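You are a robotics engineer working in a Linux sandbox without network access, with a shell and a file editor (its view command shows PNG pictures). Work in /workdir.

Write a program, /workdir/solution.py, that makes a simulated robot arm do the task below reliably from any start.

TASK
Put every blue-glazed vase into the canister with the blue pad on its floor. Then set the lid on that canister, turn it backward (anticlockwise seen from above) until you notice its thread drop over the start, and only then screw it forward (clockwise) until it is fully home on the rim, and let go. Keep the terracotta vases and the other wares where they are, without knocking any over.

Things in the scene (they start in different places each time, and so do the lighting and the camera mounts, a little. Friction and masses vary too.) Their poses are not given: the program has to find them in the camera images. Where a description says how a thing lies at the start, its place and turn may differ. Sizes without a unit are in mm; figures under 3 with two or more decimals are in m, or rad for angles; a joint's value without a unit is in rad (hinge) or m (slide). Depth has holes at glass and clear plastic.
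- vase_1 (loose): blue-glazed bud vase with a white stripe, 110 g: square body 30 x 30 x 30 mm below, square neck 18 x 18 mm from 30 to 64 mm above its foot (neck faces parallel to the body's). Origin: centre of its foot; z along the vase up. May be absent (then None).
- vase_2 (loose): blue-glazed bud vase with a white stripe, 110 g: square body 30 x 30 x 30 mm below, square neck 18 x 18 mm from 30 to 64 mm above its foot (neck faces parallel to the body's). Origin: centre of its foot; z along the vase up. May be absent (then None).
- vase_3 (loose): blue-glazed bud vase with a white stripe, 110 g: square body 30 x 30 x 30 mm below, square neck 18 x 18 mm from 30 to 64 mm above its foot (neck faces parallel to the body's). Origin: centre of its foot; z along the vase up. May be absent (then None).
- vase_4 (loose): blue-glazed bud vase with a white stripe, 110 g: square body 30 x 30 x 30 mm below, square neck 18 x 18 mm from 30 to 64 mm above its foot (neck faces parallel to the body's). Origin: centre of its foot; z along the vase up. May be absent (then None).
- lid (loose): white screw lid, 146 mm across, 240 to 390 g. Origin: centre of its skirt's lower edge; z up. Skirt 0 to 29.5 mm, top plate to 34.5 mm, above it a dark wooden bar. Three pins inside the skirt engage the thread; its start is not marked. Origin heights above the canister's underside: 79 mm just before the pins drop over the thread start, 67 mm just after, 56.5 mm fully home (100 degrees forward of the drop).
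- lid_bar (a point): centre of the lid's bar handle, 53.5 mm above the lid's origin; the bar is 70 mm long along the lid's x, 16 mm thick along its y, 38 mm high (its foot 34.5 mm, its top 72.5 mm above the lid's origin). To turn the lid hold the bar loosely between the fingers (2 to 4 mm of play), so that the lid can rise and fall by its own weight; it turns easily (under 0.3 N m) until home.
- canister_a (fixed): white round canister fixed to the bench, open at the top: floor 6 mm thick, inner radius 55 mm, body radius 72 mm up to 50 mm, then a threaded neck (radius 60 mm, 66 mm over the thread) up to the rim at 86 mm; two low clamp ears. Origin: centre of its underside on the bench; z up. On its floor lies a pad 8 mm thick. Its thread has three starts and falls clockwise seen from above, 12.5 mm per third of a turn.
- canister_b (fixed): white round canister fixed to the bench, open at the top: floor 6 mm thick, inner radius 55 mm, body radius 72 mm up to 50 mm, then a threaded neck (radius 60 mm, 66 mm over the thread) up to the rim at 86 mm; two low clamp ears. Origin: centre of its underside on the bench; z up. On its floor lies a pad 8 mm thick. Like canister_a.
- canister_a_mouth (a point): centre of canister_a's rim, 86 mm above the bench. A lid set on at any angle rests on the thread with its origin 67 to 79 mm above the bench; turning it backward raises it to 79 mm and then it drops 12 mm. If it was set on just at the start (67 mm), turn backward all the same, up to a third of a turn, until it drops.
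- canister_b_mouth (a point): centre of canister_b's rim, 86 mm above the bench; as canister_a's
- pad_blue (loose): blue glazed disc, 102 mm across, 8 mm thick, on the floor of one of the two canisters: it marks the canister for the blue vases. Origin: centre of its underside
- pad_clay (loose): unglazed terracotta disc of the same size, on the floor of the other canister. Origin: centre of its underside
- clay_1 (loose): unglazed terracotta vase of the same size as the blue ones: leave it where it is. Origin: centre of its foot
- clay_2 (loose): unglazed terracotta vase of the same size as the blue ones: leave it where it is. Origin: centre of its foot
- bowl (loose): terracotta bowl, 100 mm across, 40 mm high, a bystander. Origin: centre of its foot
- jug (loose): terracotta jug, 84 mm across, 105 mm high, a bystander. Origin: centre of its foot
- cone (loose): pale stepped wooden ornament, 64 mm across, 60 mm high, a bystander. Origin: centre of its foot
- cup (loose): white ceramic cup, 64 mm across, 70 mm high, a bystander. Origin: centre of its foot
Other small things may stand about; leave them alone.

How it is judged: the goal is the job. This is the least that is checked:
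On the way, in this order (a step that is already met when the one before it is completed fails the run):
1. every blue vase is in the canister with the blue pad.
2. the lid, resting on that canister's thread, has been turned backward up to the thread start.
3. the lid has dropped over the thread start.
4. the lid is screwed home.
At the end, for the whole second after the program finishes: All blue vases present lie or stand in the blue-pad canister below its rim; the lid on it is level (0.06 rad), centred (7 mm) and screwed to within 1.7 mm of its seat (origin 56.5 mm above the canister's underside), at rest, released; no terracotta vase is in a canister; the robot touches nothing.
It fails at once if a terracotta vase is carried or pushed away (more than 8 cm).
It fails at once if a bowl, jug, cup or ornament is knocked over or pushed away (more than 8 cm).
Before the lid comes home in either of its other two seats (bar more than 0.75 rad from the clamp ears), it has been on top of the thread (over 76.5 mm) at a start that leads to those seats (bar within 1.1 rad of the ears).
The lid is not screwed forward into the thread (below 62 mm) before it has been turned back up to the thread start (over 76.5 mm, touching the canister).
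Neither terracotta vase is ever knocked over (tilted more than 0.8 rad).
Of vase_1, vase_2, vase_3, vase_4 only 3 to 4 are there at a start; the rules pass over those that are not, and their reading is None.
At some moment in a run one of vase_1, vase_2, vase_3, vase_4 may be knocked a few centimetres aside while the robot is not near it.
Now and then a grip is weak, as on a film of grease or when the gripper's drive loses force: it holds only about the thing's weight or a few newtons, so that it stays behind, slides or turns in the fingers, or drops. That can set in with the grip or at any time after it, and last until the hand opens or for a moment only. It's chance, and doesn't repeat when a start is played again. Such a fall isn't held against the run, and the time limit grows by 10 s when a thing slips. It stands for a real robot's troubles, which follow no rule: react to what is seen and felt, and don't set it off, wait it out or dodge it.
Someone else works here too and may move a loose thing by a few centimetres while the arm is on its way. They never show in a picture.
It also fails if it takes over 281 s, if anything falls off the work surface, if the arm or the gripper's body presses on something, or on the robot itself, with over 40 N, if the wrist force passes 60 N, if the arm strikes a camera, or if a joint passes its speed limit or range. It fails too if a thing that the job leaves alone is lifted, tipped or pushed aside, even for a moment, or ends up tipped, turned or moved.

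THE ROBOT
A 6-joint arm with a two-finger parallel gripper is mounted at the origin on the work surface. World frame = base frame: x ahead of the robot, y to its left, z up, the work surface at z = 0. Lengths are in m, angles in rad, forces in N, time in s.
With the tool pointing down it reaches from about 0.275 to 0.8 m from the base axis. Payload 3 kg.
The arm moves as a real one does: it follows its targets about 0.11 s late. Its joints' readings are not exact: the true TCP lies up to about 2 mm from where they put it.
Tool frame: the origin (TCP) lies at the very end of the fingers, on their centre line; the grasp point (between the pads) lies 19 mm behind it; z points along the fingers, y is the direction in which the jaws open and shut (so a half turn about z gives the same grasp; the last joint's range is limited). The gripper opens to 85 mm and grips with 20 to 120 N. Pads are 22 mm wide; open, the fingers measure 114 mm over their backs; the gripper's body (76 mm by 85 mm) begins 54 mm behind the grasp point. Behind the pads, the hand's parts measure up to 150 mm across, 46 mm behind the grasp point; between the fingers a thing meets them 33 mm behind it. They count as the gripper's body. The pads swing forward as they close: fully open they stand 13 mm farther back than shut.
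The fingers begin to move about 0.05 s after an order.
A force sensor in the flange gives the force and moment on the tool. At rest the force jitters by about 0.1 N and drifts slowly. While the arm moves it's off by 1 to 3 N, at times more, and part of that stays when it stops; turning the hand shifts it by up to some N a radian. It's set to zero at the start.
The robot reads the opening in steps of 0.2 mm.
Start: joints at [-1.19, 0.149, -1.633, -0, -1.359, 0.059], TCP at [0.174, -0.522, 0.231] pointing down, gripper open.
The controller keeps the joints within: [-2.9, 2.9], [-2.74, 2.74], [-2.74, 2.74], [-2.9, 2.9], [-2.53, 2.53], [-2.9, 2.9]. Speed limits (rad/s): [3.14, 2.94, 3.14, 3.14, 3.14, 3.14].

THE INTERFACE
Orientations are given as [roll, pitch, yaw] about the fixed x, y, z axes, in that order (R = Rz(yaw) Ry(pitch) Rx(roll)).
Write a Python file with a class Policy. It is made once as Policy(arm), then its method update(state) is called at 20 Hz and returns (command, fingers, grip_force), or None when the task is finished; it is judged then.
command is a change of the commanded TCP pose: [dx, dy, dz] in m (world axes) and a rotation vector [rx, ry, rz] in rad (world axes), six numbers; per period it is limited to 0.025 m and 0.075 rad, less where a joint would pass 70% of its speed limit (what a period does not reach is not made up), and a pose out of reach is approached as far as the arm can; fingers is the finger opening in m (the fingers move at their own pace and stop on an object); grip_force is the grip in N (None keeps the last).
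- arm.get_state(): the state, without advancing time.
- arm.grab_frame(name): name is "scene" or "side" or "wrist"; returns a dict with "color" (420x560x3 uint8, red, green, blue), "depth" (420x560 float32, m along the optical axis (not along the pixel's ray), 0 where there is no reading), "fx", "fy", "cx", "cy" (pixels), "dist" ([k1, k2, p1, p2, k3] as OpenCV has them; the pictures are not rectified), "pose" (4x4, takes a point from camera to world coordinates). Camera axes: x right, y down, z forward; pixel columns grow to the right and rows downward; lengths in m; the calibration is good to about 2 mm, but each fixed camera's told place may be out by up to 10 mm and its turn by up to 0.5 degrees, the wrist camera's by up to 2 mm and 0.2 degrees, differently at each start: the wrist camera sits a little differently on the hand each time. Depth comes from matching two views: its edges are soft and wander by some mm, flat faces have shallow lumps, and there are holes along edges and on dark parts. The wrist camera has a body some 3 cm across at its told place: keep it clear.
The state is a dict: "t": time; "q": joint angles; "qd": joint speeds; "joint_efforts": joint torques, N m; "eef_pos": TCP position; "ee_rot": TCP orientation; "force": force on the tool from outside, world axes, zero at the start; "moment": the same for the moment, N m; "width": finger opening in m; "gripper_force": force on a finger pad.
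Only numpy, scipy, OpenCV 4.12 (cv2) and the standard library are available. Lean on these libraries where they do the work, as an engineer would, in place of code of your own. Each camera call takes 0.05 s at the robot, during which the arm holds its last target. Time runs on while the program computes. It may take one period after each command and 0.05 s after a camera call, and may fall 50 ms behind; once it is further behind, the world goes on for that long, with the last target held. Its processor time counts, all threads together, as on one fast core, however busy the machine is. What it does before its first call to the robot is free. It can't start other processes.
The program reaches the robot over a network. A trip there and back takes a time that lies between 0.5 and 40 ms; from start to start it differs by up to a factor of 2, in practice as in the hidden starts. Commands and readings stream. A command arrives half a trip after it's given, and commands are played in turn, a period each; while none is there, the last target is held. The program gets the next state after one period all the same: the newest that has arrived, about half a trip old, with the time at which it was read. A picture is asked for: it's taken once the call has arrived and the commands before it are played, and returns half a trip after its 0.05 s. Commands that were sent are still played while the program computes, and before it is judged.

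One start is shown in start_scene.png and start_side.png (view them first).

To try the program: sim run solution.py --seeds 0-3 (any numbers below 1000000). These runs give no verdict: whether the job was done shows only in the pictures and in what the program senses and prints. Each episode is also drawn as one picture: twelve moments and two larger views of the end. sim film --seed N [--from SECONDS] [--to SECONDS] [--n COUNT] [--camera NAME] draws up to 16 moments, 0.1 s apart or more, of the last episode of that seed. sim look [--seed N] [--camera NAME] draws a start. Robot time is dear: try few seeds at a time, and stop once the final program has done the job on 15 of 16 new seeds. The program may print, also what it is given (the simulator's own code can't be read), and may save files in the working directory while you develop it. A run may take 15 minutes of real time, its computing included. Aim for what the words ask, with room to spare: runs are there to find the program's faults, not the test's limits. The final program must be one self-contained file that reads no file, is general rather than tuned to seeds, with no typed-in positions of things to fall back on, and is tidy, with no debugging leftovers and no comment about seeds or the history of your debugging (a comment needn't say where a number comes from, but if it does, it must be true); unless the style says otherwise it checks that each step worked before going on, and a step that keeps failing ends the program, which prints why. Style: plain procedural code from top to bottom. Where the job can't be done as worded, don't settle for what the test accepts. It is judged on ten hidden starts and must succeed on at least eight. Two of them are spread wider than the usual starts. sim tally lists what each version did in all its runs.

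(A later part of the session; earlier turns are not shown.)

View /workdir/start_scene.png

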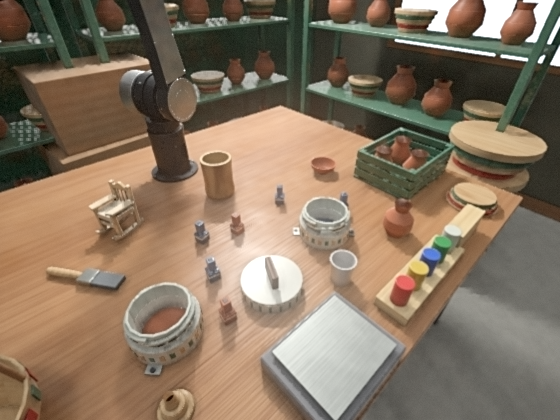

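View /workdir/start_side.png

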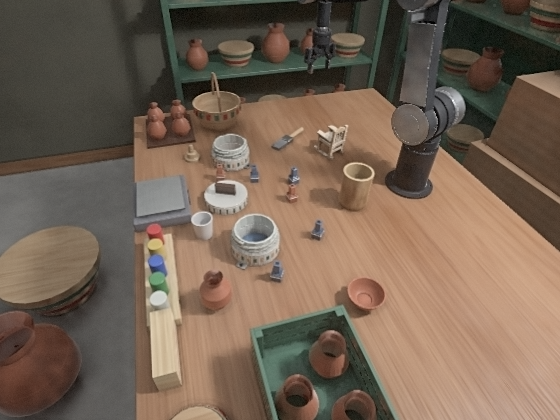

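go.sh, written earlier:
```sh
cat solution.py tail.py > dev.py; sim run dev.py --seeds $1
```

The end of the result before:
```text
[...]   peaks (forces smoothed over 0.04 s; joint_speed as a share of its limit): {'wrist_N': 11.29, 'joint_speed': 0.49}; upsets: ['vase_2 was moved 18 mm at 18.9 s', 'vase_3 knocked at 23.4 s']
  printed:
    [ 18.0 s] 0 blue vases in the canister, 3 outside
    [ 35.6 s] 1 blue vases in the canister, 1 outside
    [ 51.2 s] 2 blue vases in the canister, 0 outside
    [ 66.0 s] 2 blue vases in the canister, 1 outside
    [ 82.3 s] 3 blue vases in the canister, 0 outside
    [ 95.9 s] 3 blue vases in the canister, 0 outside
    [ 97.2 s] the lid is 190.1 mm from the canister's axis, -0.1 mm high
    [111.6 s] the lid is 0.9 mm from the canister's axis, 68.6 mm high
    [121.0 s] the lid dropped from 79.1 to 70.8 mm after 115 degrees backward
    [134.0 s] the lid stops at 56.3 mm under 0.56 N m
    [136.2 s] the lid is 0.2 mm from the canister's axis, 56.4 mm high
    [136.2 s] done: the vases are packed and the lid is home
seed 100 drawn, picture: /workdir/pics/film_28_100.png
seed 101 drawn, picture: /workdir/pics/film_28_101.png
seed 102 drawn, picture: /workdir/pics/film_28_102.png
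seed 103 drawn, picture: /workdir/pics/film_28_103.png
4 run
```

```bash
cd /workdir; sim film --seed 101 --from 56.2 --to 58.4 --n 12 --camera wrist; sim film --seed 101 --from 67.6 --to 69.8 --n 12 --camera wrist; sim film --seed 102 --from 55.3 --to 57.5 --n 12 --camera wrist; python3 -c "
import cv2,glob,os,numpy as np
f=sorted(glob.glob('pics/part_*'),key=os.path.getmtime)[-3:]
cv2.imwrite('pics/a.png',np.vstack([cv2.imread(x) for x in f]))"
```

View /workdir/pics/a.png

```text
picture: /workdir/pics/part_3_101.png
picture: /workdir/pics/part_4_101.png
picture: /workdir/pics/part_5_102.png
```

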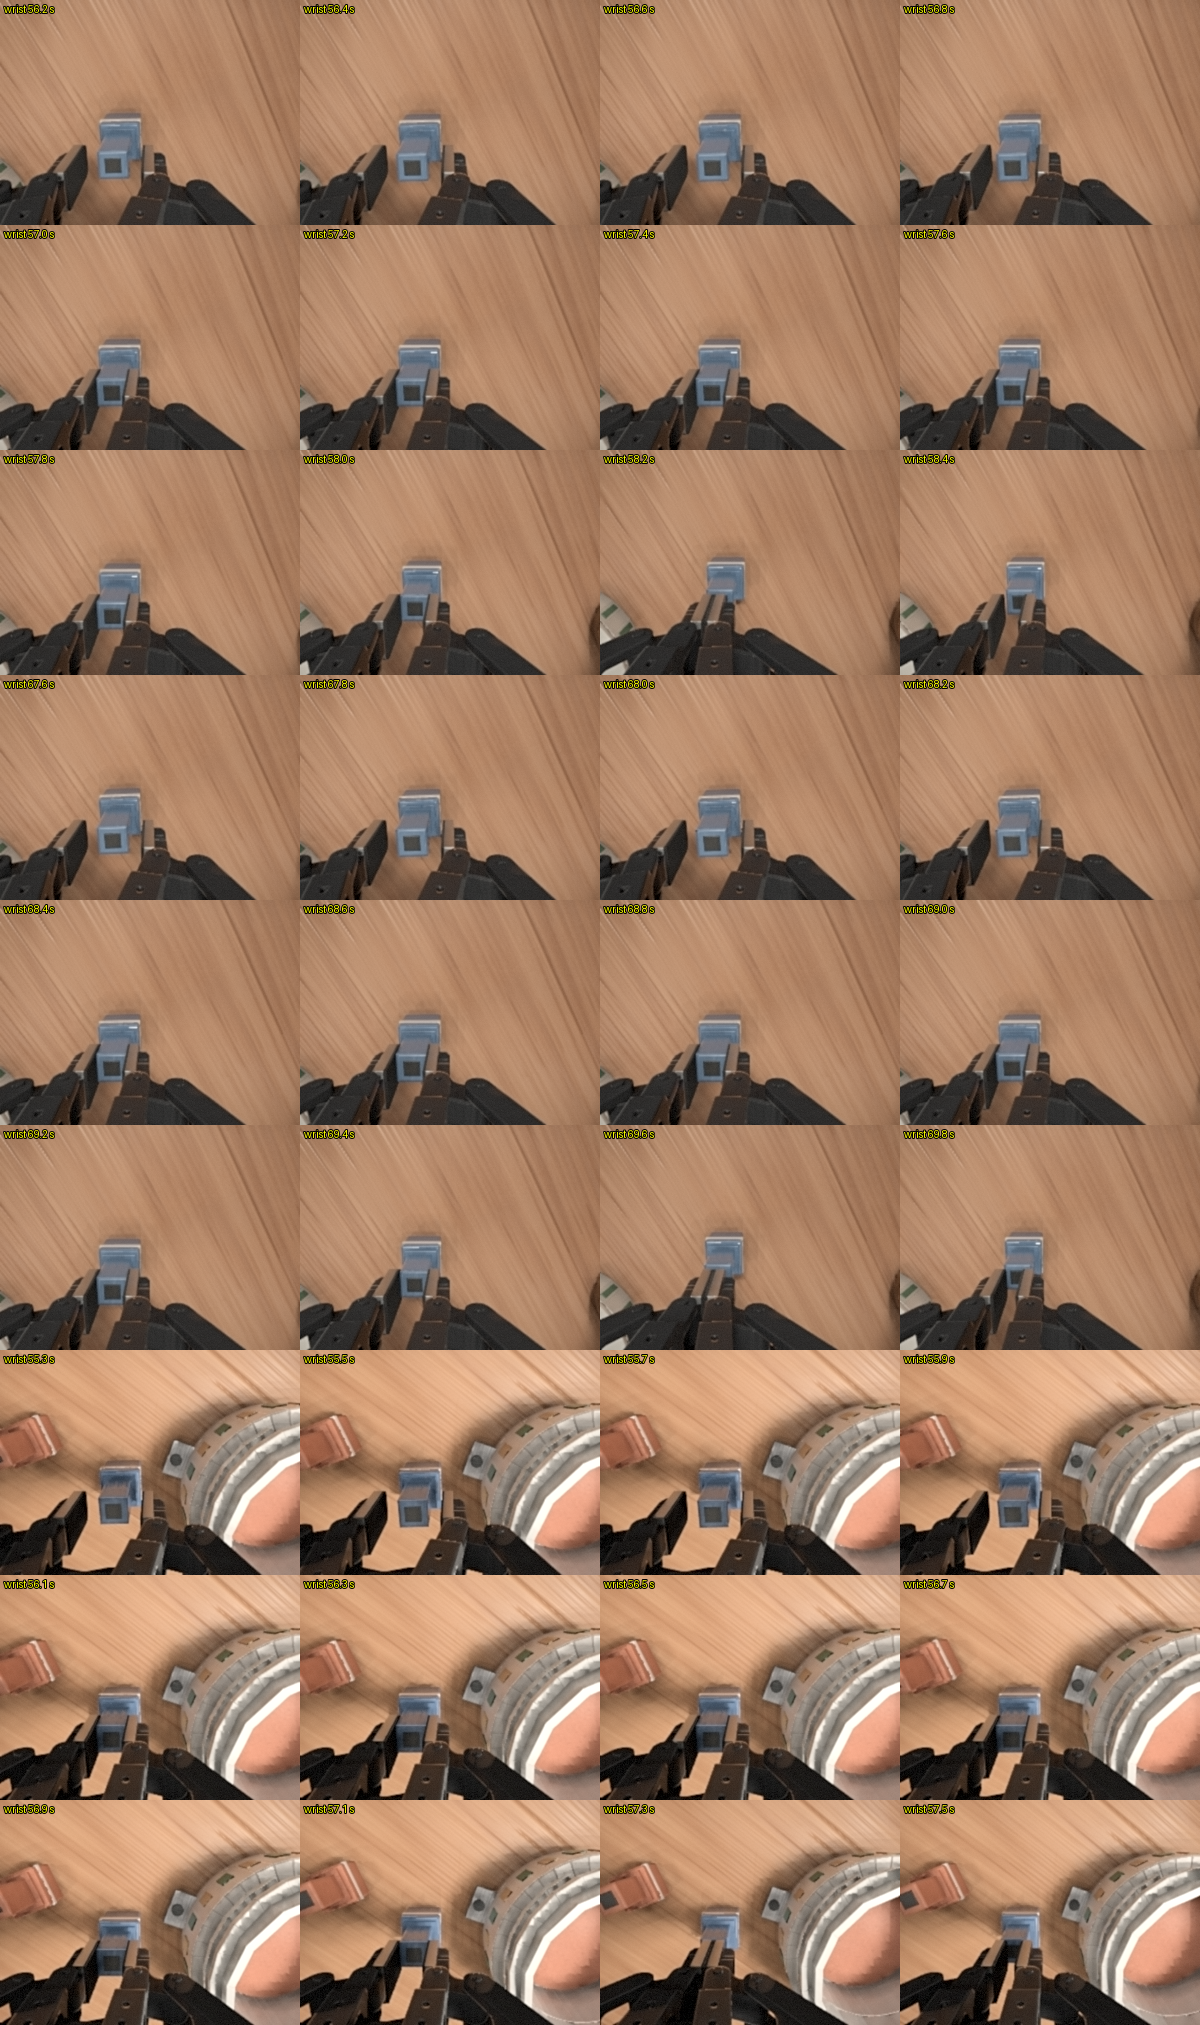

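```bash
cd /workdir; sim run solution.py --seeds 104-109 | grep -v "blue vases in the canister, [123] outside"
```

```text
seed 104: ran (140.11 s, 3.12 s of it while the program computed)
  peaks (forces smoothed over 0.04 s; joint_speed as a share of its limit): {'wrist_N': 11.9, 'joint_speed': 0.52}; upsets: ['vase_1 knocked at 29.1 s']
  printed:
    [ 18.7 s] 0 blue vases in the canister, 4 outside
    [ 85.7 s] 4 blue vases in the canister, 0 outside
    [ 99.1 s] 4 blue vases in the canister, 0 outside
    [100.7 s] the lid is 342.1 mm from the canister's axis, 0.0 mm high
    [114.6 s] the lid is 0.7 mm from the canister's axis, 70.4 mm high
    [123.1 s] the lid dropped from 79.0 to 69.3 mm after 97 degrees backward
    [136.6 s] the lid stops at 56.3 mm under 0.87 N m
    [138.8 s] the lid is 0.6 mm from the canister's axis, 56.4 mm high
    [138.8 s] done: the vases are packed and the lid is home
seed 105: ran (145.66 s, 2.81 s of it while the program computed)
  peaks (forces smoothed over 0.04 s; joint_speed as a share of its limit): {'wrist_N': 10.16, 'joint_speed': 0.53}; upsets: ['vase_1 was moved 29 mm at 21.1 s', 'vase_2 knocked at 29.1 s']
  printed:
    [ 18.0 s] 0 blue vases in the canister, 4 outside
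    [ 92.3 s] 4 blue vases in the canister, 0 outside
    [104.8 s] 4 blue vases in the canister, 0 outside
    [106.3 s] the lid is 338.2 mm from the canister's axis, -0.1 mm high
    [120.0 s] the lid is 0.2 mm from the canister's axis, 69.6 mm high
    [128.9 s] the lid dropped from 78.7 to 67.3 mm after 106 degrees backward
    [142.1 s] the lid stops at 56.0 mm under 0.76 N m
    [144.3 s] the lid is 0.8 mm from the canister's axis, 56.3 mm high
    [144.3 s] done: the vases are packed and the lid is home
seed 106: ran (134.95 s, 2.61 s of it while the program computed)
  peaks (forces smoothed over 0.04 s; joint_speed as a share of its limit): {'wrist_N': 8.94, 'joint_speed': 0.51}; upsets: ['vase_1 knocked at 45.1 s']
  printed:
    [ 42.4 s] the vase stayed behind
    [ 81.3 s] 3 blue vases in the canister, 0 outside
    [ 95.1 s] 3 blue vases in the canister, 0 outside
    [ 96.9 s] the lid is 409.2 mm from the canister's axis, 0.2 mm high
    [111.2 s] the lid is 0.6 mm from the canister's axis, 75.8 mm high
    [118.3 s] the lid dropped from 79.5 to 67.9 mm after 52 degrees backward
    [131.4 s] the lid stops at 56.8 mm under 0.73 N m
    [133.6 s] the lid is 1.0 mm from the canister's axis, 56.6 mm high
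    [133.6 s] done: the vases are packed and the lid is home
seed 107: ran (126.63 s, 2.13 s of it while the program computed)
  peaks (forces smoothed over 0.04 s; joint_speed as a share of its limit): {'wrist_N': 11.24, 'joint_speed': 0.51}; upsets: ['vase_2 knocked at 51.3 s']
  printed:
    [ 68.1 s] 3 blue vases in the canister, 0 outside
    [ 80.8 s] 3 blue vases in the canister, 0 outside
    [ 82.6 s] the lid is 435.5 mm from the canister's axis, 0.2 mm high
    [ 96.3 s] the lid is 1.1 mm from the canister's axis, 79.8 mm high
    [109.7 s] the lid dropped from 80.0 to 68.2 mm after 136 degrees backward
    [123.1 s] the lid stops at 57.4 mm under 0.56 N m
    [125.3 s] the lid is 0.2 mm from the canister's axis, 57.0 mm high
    [125.3 s] done: the vases are packed and the lid is home
seed 108: ran (152.12 s, 2.81 s of it while the program computed)
  peaks (forces smoothed over 0.04 s; joint_speed as a share of its limit): {'wrist_N': 31.34, 'joint_speed': 0.51}; upsets: ['vase_1 was moved 27 mm at 19.2 s', 'vase_2 knocked at 53.9 s']
  printed:
    [ 64.4 s] the vase met something on its way down
    [ 66.2 s] setting the vase on the bench to grip it afresh
    [ 90.3 s] 3 blue vases in the canister, 0 outside
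    [104.5 s] 3 blue vases in the canister, 0 outside
    [106.7 s] the lid is 558.2 mm from the canister's axis, -0.0 mm high
    [112.6 s] the lid stayed behind
    [114.9 s] the lid is 554.3 mm from the canister's axis, 0.1 mm high
    [128.4 s] the lid is 1.2 mm from the canister's axis, 75.1 mm high
    [135.6 s] the lid dropped from 79.3 to 67.5 mm after 57 degrees backward
    [148.6 s] the lid stops at 56.6 mm under 0.50 N m
    [150.8 s] the lid is 0.6 mm from the canister's axis, 56.5 mm high
    [150.8 s] done: the vases are packed and the lid is home
seed 109: ran (160.68 s, 6.81 s of it while the program computed)
  peaks (forces smoothed over 0.04 s; joint_speed as a share of its limit): {'wrist_N': 37.98, 'joint_speed': 0.5}
  printed:
    [ 56.9 s] setting the vase on the bench to grip it afresh
    [ 62.5 s] the vase turned in the fingers
    [ 62.5 s] setting the vase on the bench to grip it afresh
    [ 91.4 s] the vase is not where it was
    [ 95.5 s] no room to grip the vase
    [100.2 s] no room to grip the vase
    [102.9 s] 3 blue vases in the canister, 0 outside
    [116.3 s] 3 blue vases in the canister, 0 outside
    [117.8 s] the lid is 245.8 mm from the canister's axis, 0.1 mm high
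    [129.6 s] the lid is 0.5 mm from the canister's axis, 79.2 mm high
    [143.9 s] the lid dropped from 80.0 to 67.9 mm after 139 degrees backward
    [157.1 s] the lid stops at 57.1 mm under 0.90 N m
    [159.3 s] the lid is 0.7 mm from the canister's axis, 56.8 mm high
    [159.3 s] done: the vases are packed and the lid is home
seed 104 drawn, picture: /workdir/pics/film_34_104.png
seed 105 drawn, picture: /workdir/pics/film_34_105.png
seed 106 drawn, picture: /workdir/pics/film_34_106.png
seed 107 drawn, picture: /workdir/pics/film_34_107.png
seed 108 drawn, picture: /workdir/pics/film_34_108.png
seed 109 drawn, picture: /workdir/pics/film_34_109.png
6 run
```

```bash
cd /workdir; sim film --seed 108 --from 59.5 --to 66 --n 12 --camera wrist; sim film --seed 109 --from 52 --to 68 --n 16 --camera wrist; sim film --seed 109 --from 84 --to 103 --n 16 --camera wrist; python3 -c "
import cv2,glob,os,numpy as np
f=sorted(glob.glob('pics/part_*'),key=os.path.getmtime)[-3:]
cv2.imwrite('pics/a.png',cv2.imread(f[0]));cv2.imwrite('pics/b.png',np.vstack([cv2.imread(x) for x in f[1:]]))"
```

View /workdir/pics/a.png

View /workdir/pics/b.png

```text
picture: /workdir/pics/part_6_108.png
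picture: /workdir/pics/part_7_109.png
picture: /workdir/pics/part_8_109.png
```

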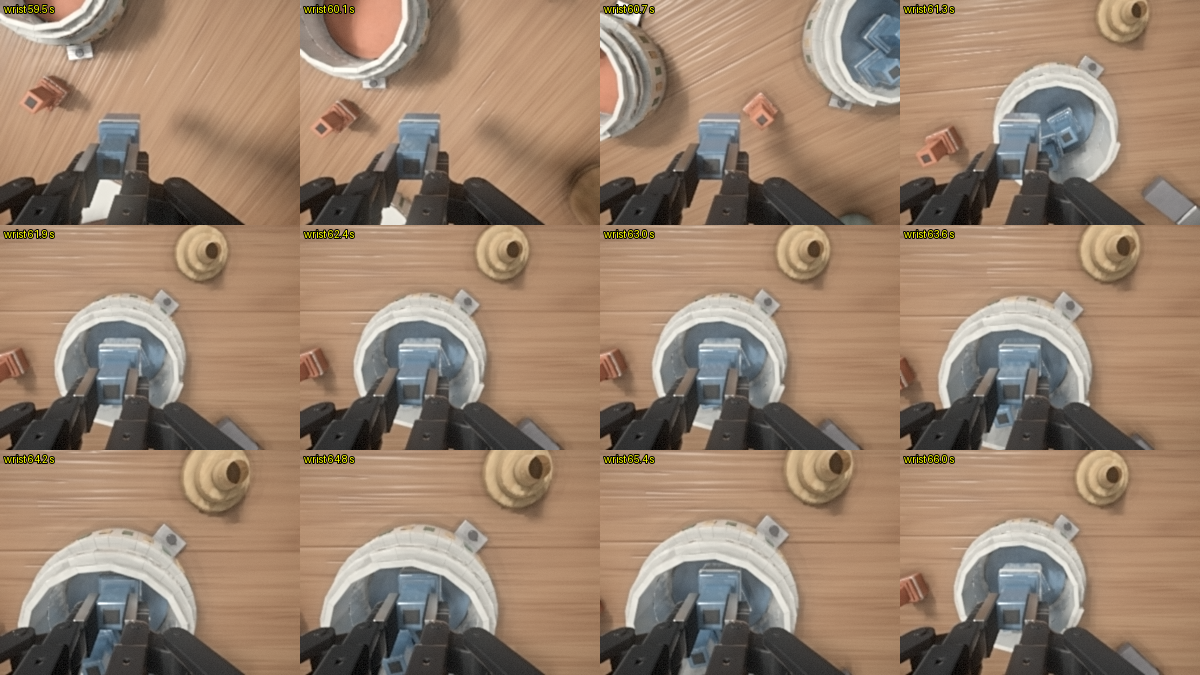

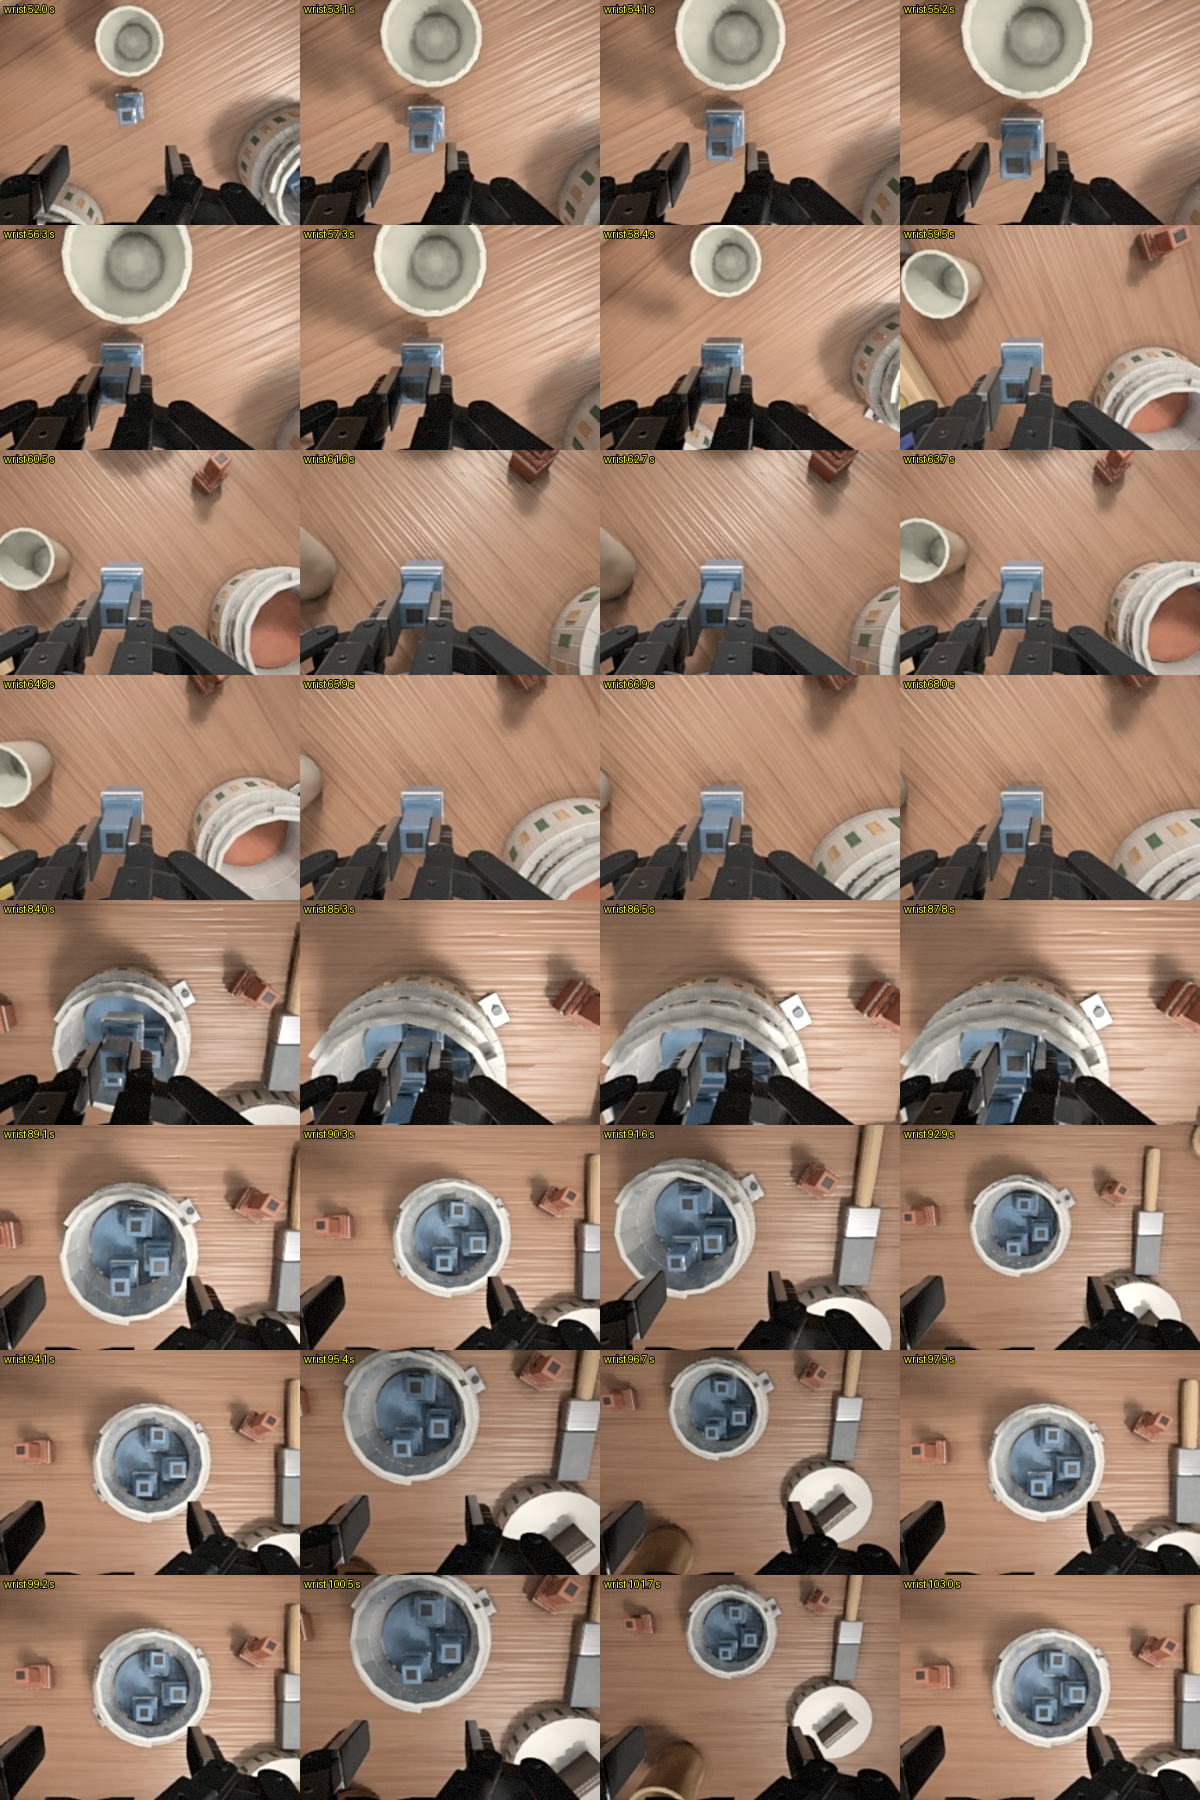

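```bash
cd /workdir; sh go.sh 108-109 | grep -v "lid"
```

```text
seed 108: ran (146.73 s, 2.78 s of it while the program computed)
  peaks (forces smoothed over 0.04 s; joint_speed as a share of its limit): {'wrist_N': 26.02, 'joint_speed': 0.51}; upsets: ['vase_1 was moved 27 mm at 19.2 s', 'vase_2 knocked at 53.9 s']
  printed:
    [ 17.8 s] 0 blue vases in the canister, 3 outside
    [ 28.1 s]   dbg in hand [-0.1  0.   0.3] -0.01 -> (array([-0.1,  0. ,  5.9]), np.float64(-0.01)) w 0.016926
    [ 34.4 s]   dbg slot r 30.6 err [0.2 0. ]
    [ 34.4 s] 1 blue vases in the canister, 2 outside
    [ 51.6 s]   dbg slot r 30.6 err [-0.4 -0. ]
    [ 51.6 s] 2 blue vases in the canister, 1 outside
    [ 65.3 s] the vase met something on its way down
    [ 67.1 s] setting the vase on the bench to grip it afresh
    [ 75.4 s] 2 blue vases in the canister, 1 outside
    [ 81.6 s]   dbg in hand [0. 0. 0.] 0.00 -> (array([0.5, 0. , 2.3]), np.float64(-0.01)) w 0.017112
    [ 92.1 s]   dbg slot r 30.6 err [-0.1 -0.3]
    [ 92.1 s] 3 blue vases in the canister, 0 outside
    [106.3 s] 3 blue vases in the canister, 0 outside
    tag 46611 shift [ 0.78 -0.07 -0.  ]
seed 109: ran (172.92 s, 6.59 s of it while the program computed)
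  peaks (forces smoothed over 0.04 s; joint_speed as a share of its limit): {'wrist_N': 49.72, 'joint_speed': 0.5}
  printed:
    [ 18.0 s] 0 blue vases in the canister, 3 outside
    [ 27.7 s]   dbg in hand [0.3 0.  0.3] -0.01 -> (array([-0.1,  0. ,  4.4]), np.float64(0.0)) w 0.016926
    [ 34.0 s]   dbg slot r 30.6 err [0.2 0.1]
    [ 34.0 s] 1 blue vases in the canister, 2 outside
    [ 40.5 s]   dbg in hand [0. 0. 0.] 0.00 -> None w 0.0
    [ 40.5 s] the vase stayed behind
    [ 44.6 s] 1 blue vases in the canister, 2 outside
    [ 61.3 s]   dbg slot r 30.6 err [-1.   0.8]
    [ 61.3 s] 2 blue vases in the canister, 1 outside
    [ 68.0 s]   dbg in hand [0. 0. 0.] 0.00 -> (array([ 3.8,  0. , -4.1]), np.float64(-1.08)) w 0.017112
    [ 68.0 s] setting the vase on the bench to grip it afresh
    tag 81885 shift [-1.01 -2.2  -0.  ]
    [ 73.6 s]   dbg in hand [ 3.8  0.  -4.1] -1.08 -> (array([-0.3,  0. ,  0. ]), np.float64(-0.02)) w 0.017298
    [ 73.6 s] the vase turned in the fingers
    [ 73.6 s] setting the vase on the bench to grip it afresh
    [ 83.3 s] 2 blue vases in the canister, 1 outside
    [ 98.7 s]   dbg slot r 30.6 err [-0.4  0.1]
    [ 98.7 s] 3 blue vases in the canister, 1 outside
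    [ 99.8 s] the vase is not where it was
    [101.7 s] 3 blue vases in the canister, 1 outside
    [102.8 s] the vase is not where it was
    [104.7 s] 3 blue vases in the canister, 1 outside
    [111.7 s] no room to grip the vase
    [115.5 s] 3 blue vases in the canister, 0 outside
    [128.9 s] 3 blue vases in the canister, 0 outside
    tag 81885 shift [-1.01 -2.2  -0.  ]
seed 108 drawn, picture: /workdir/pics/film_36_108.png
seed 109 drawn, picture: /workdir/pics/film_36_109.png
2 run
```

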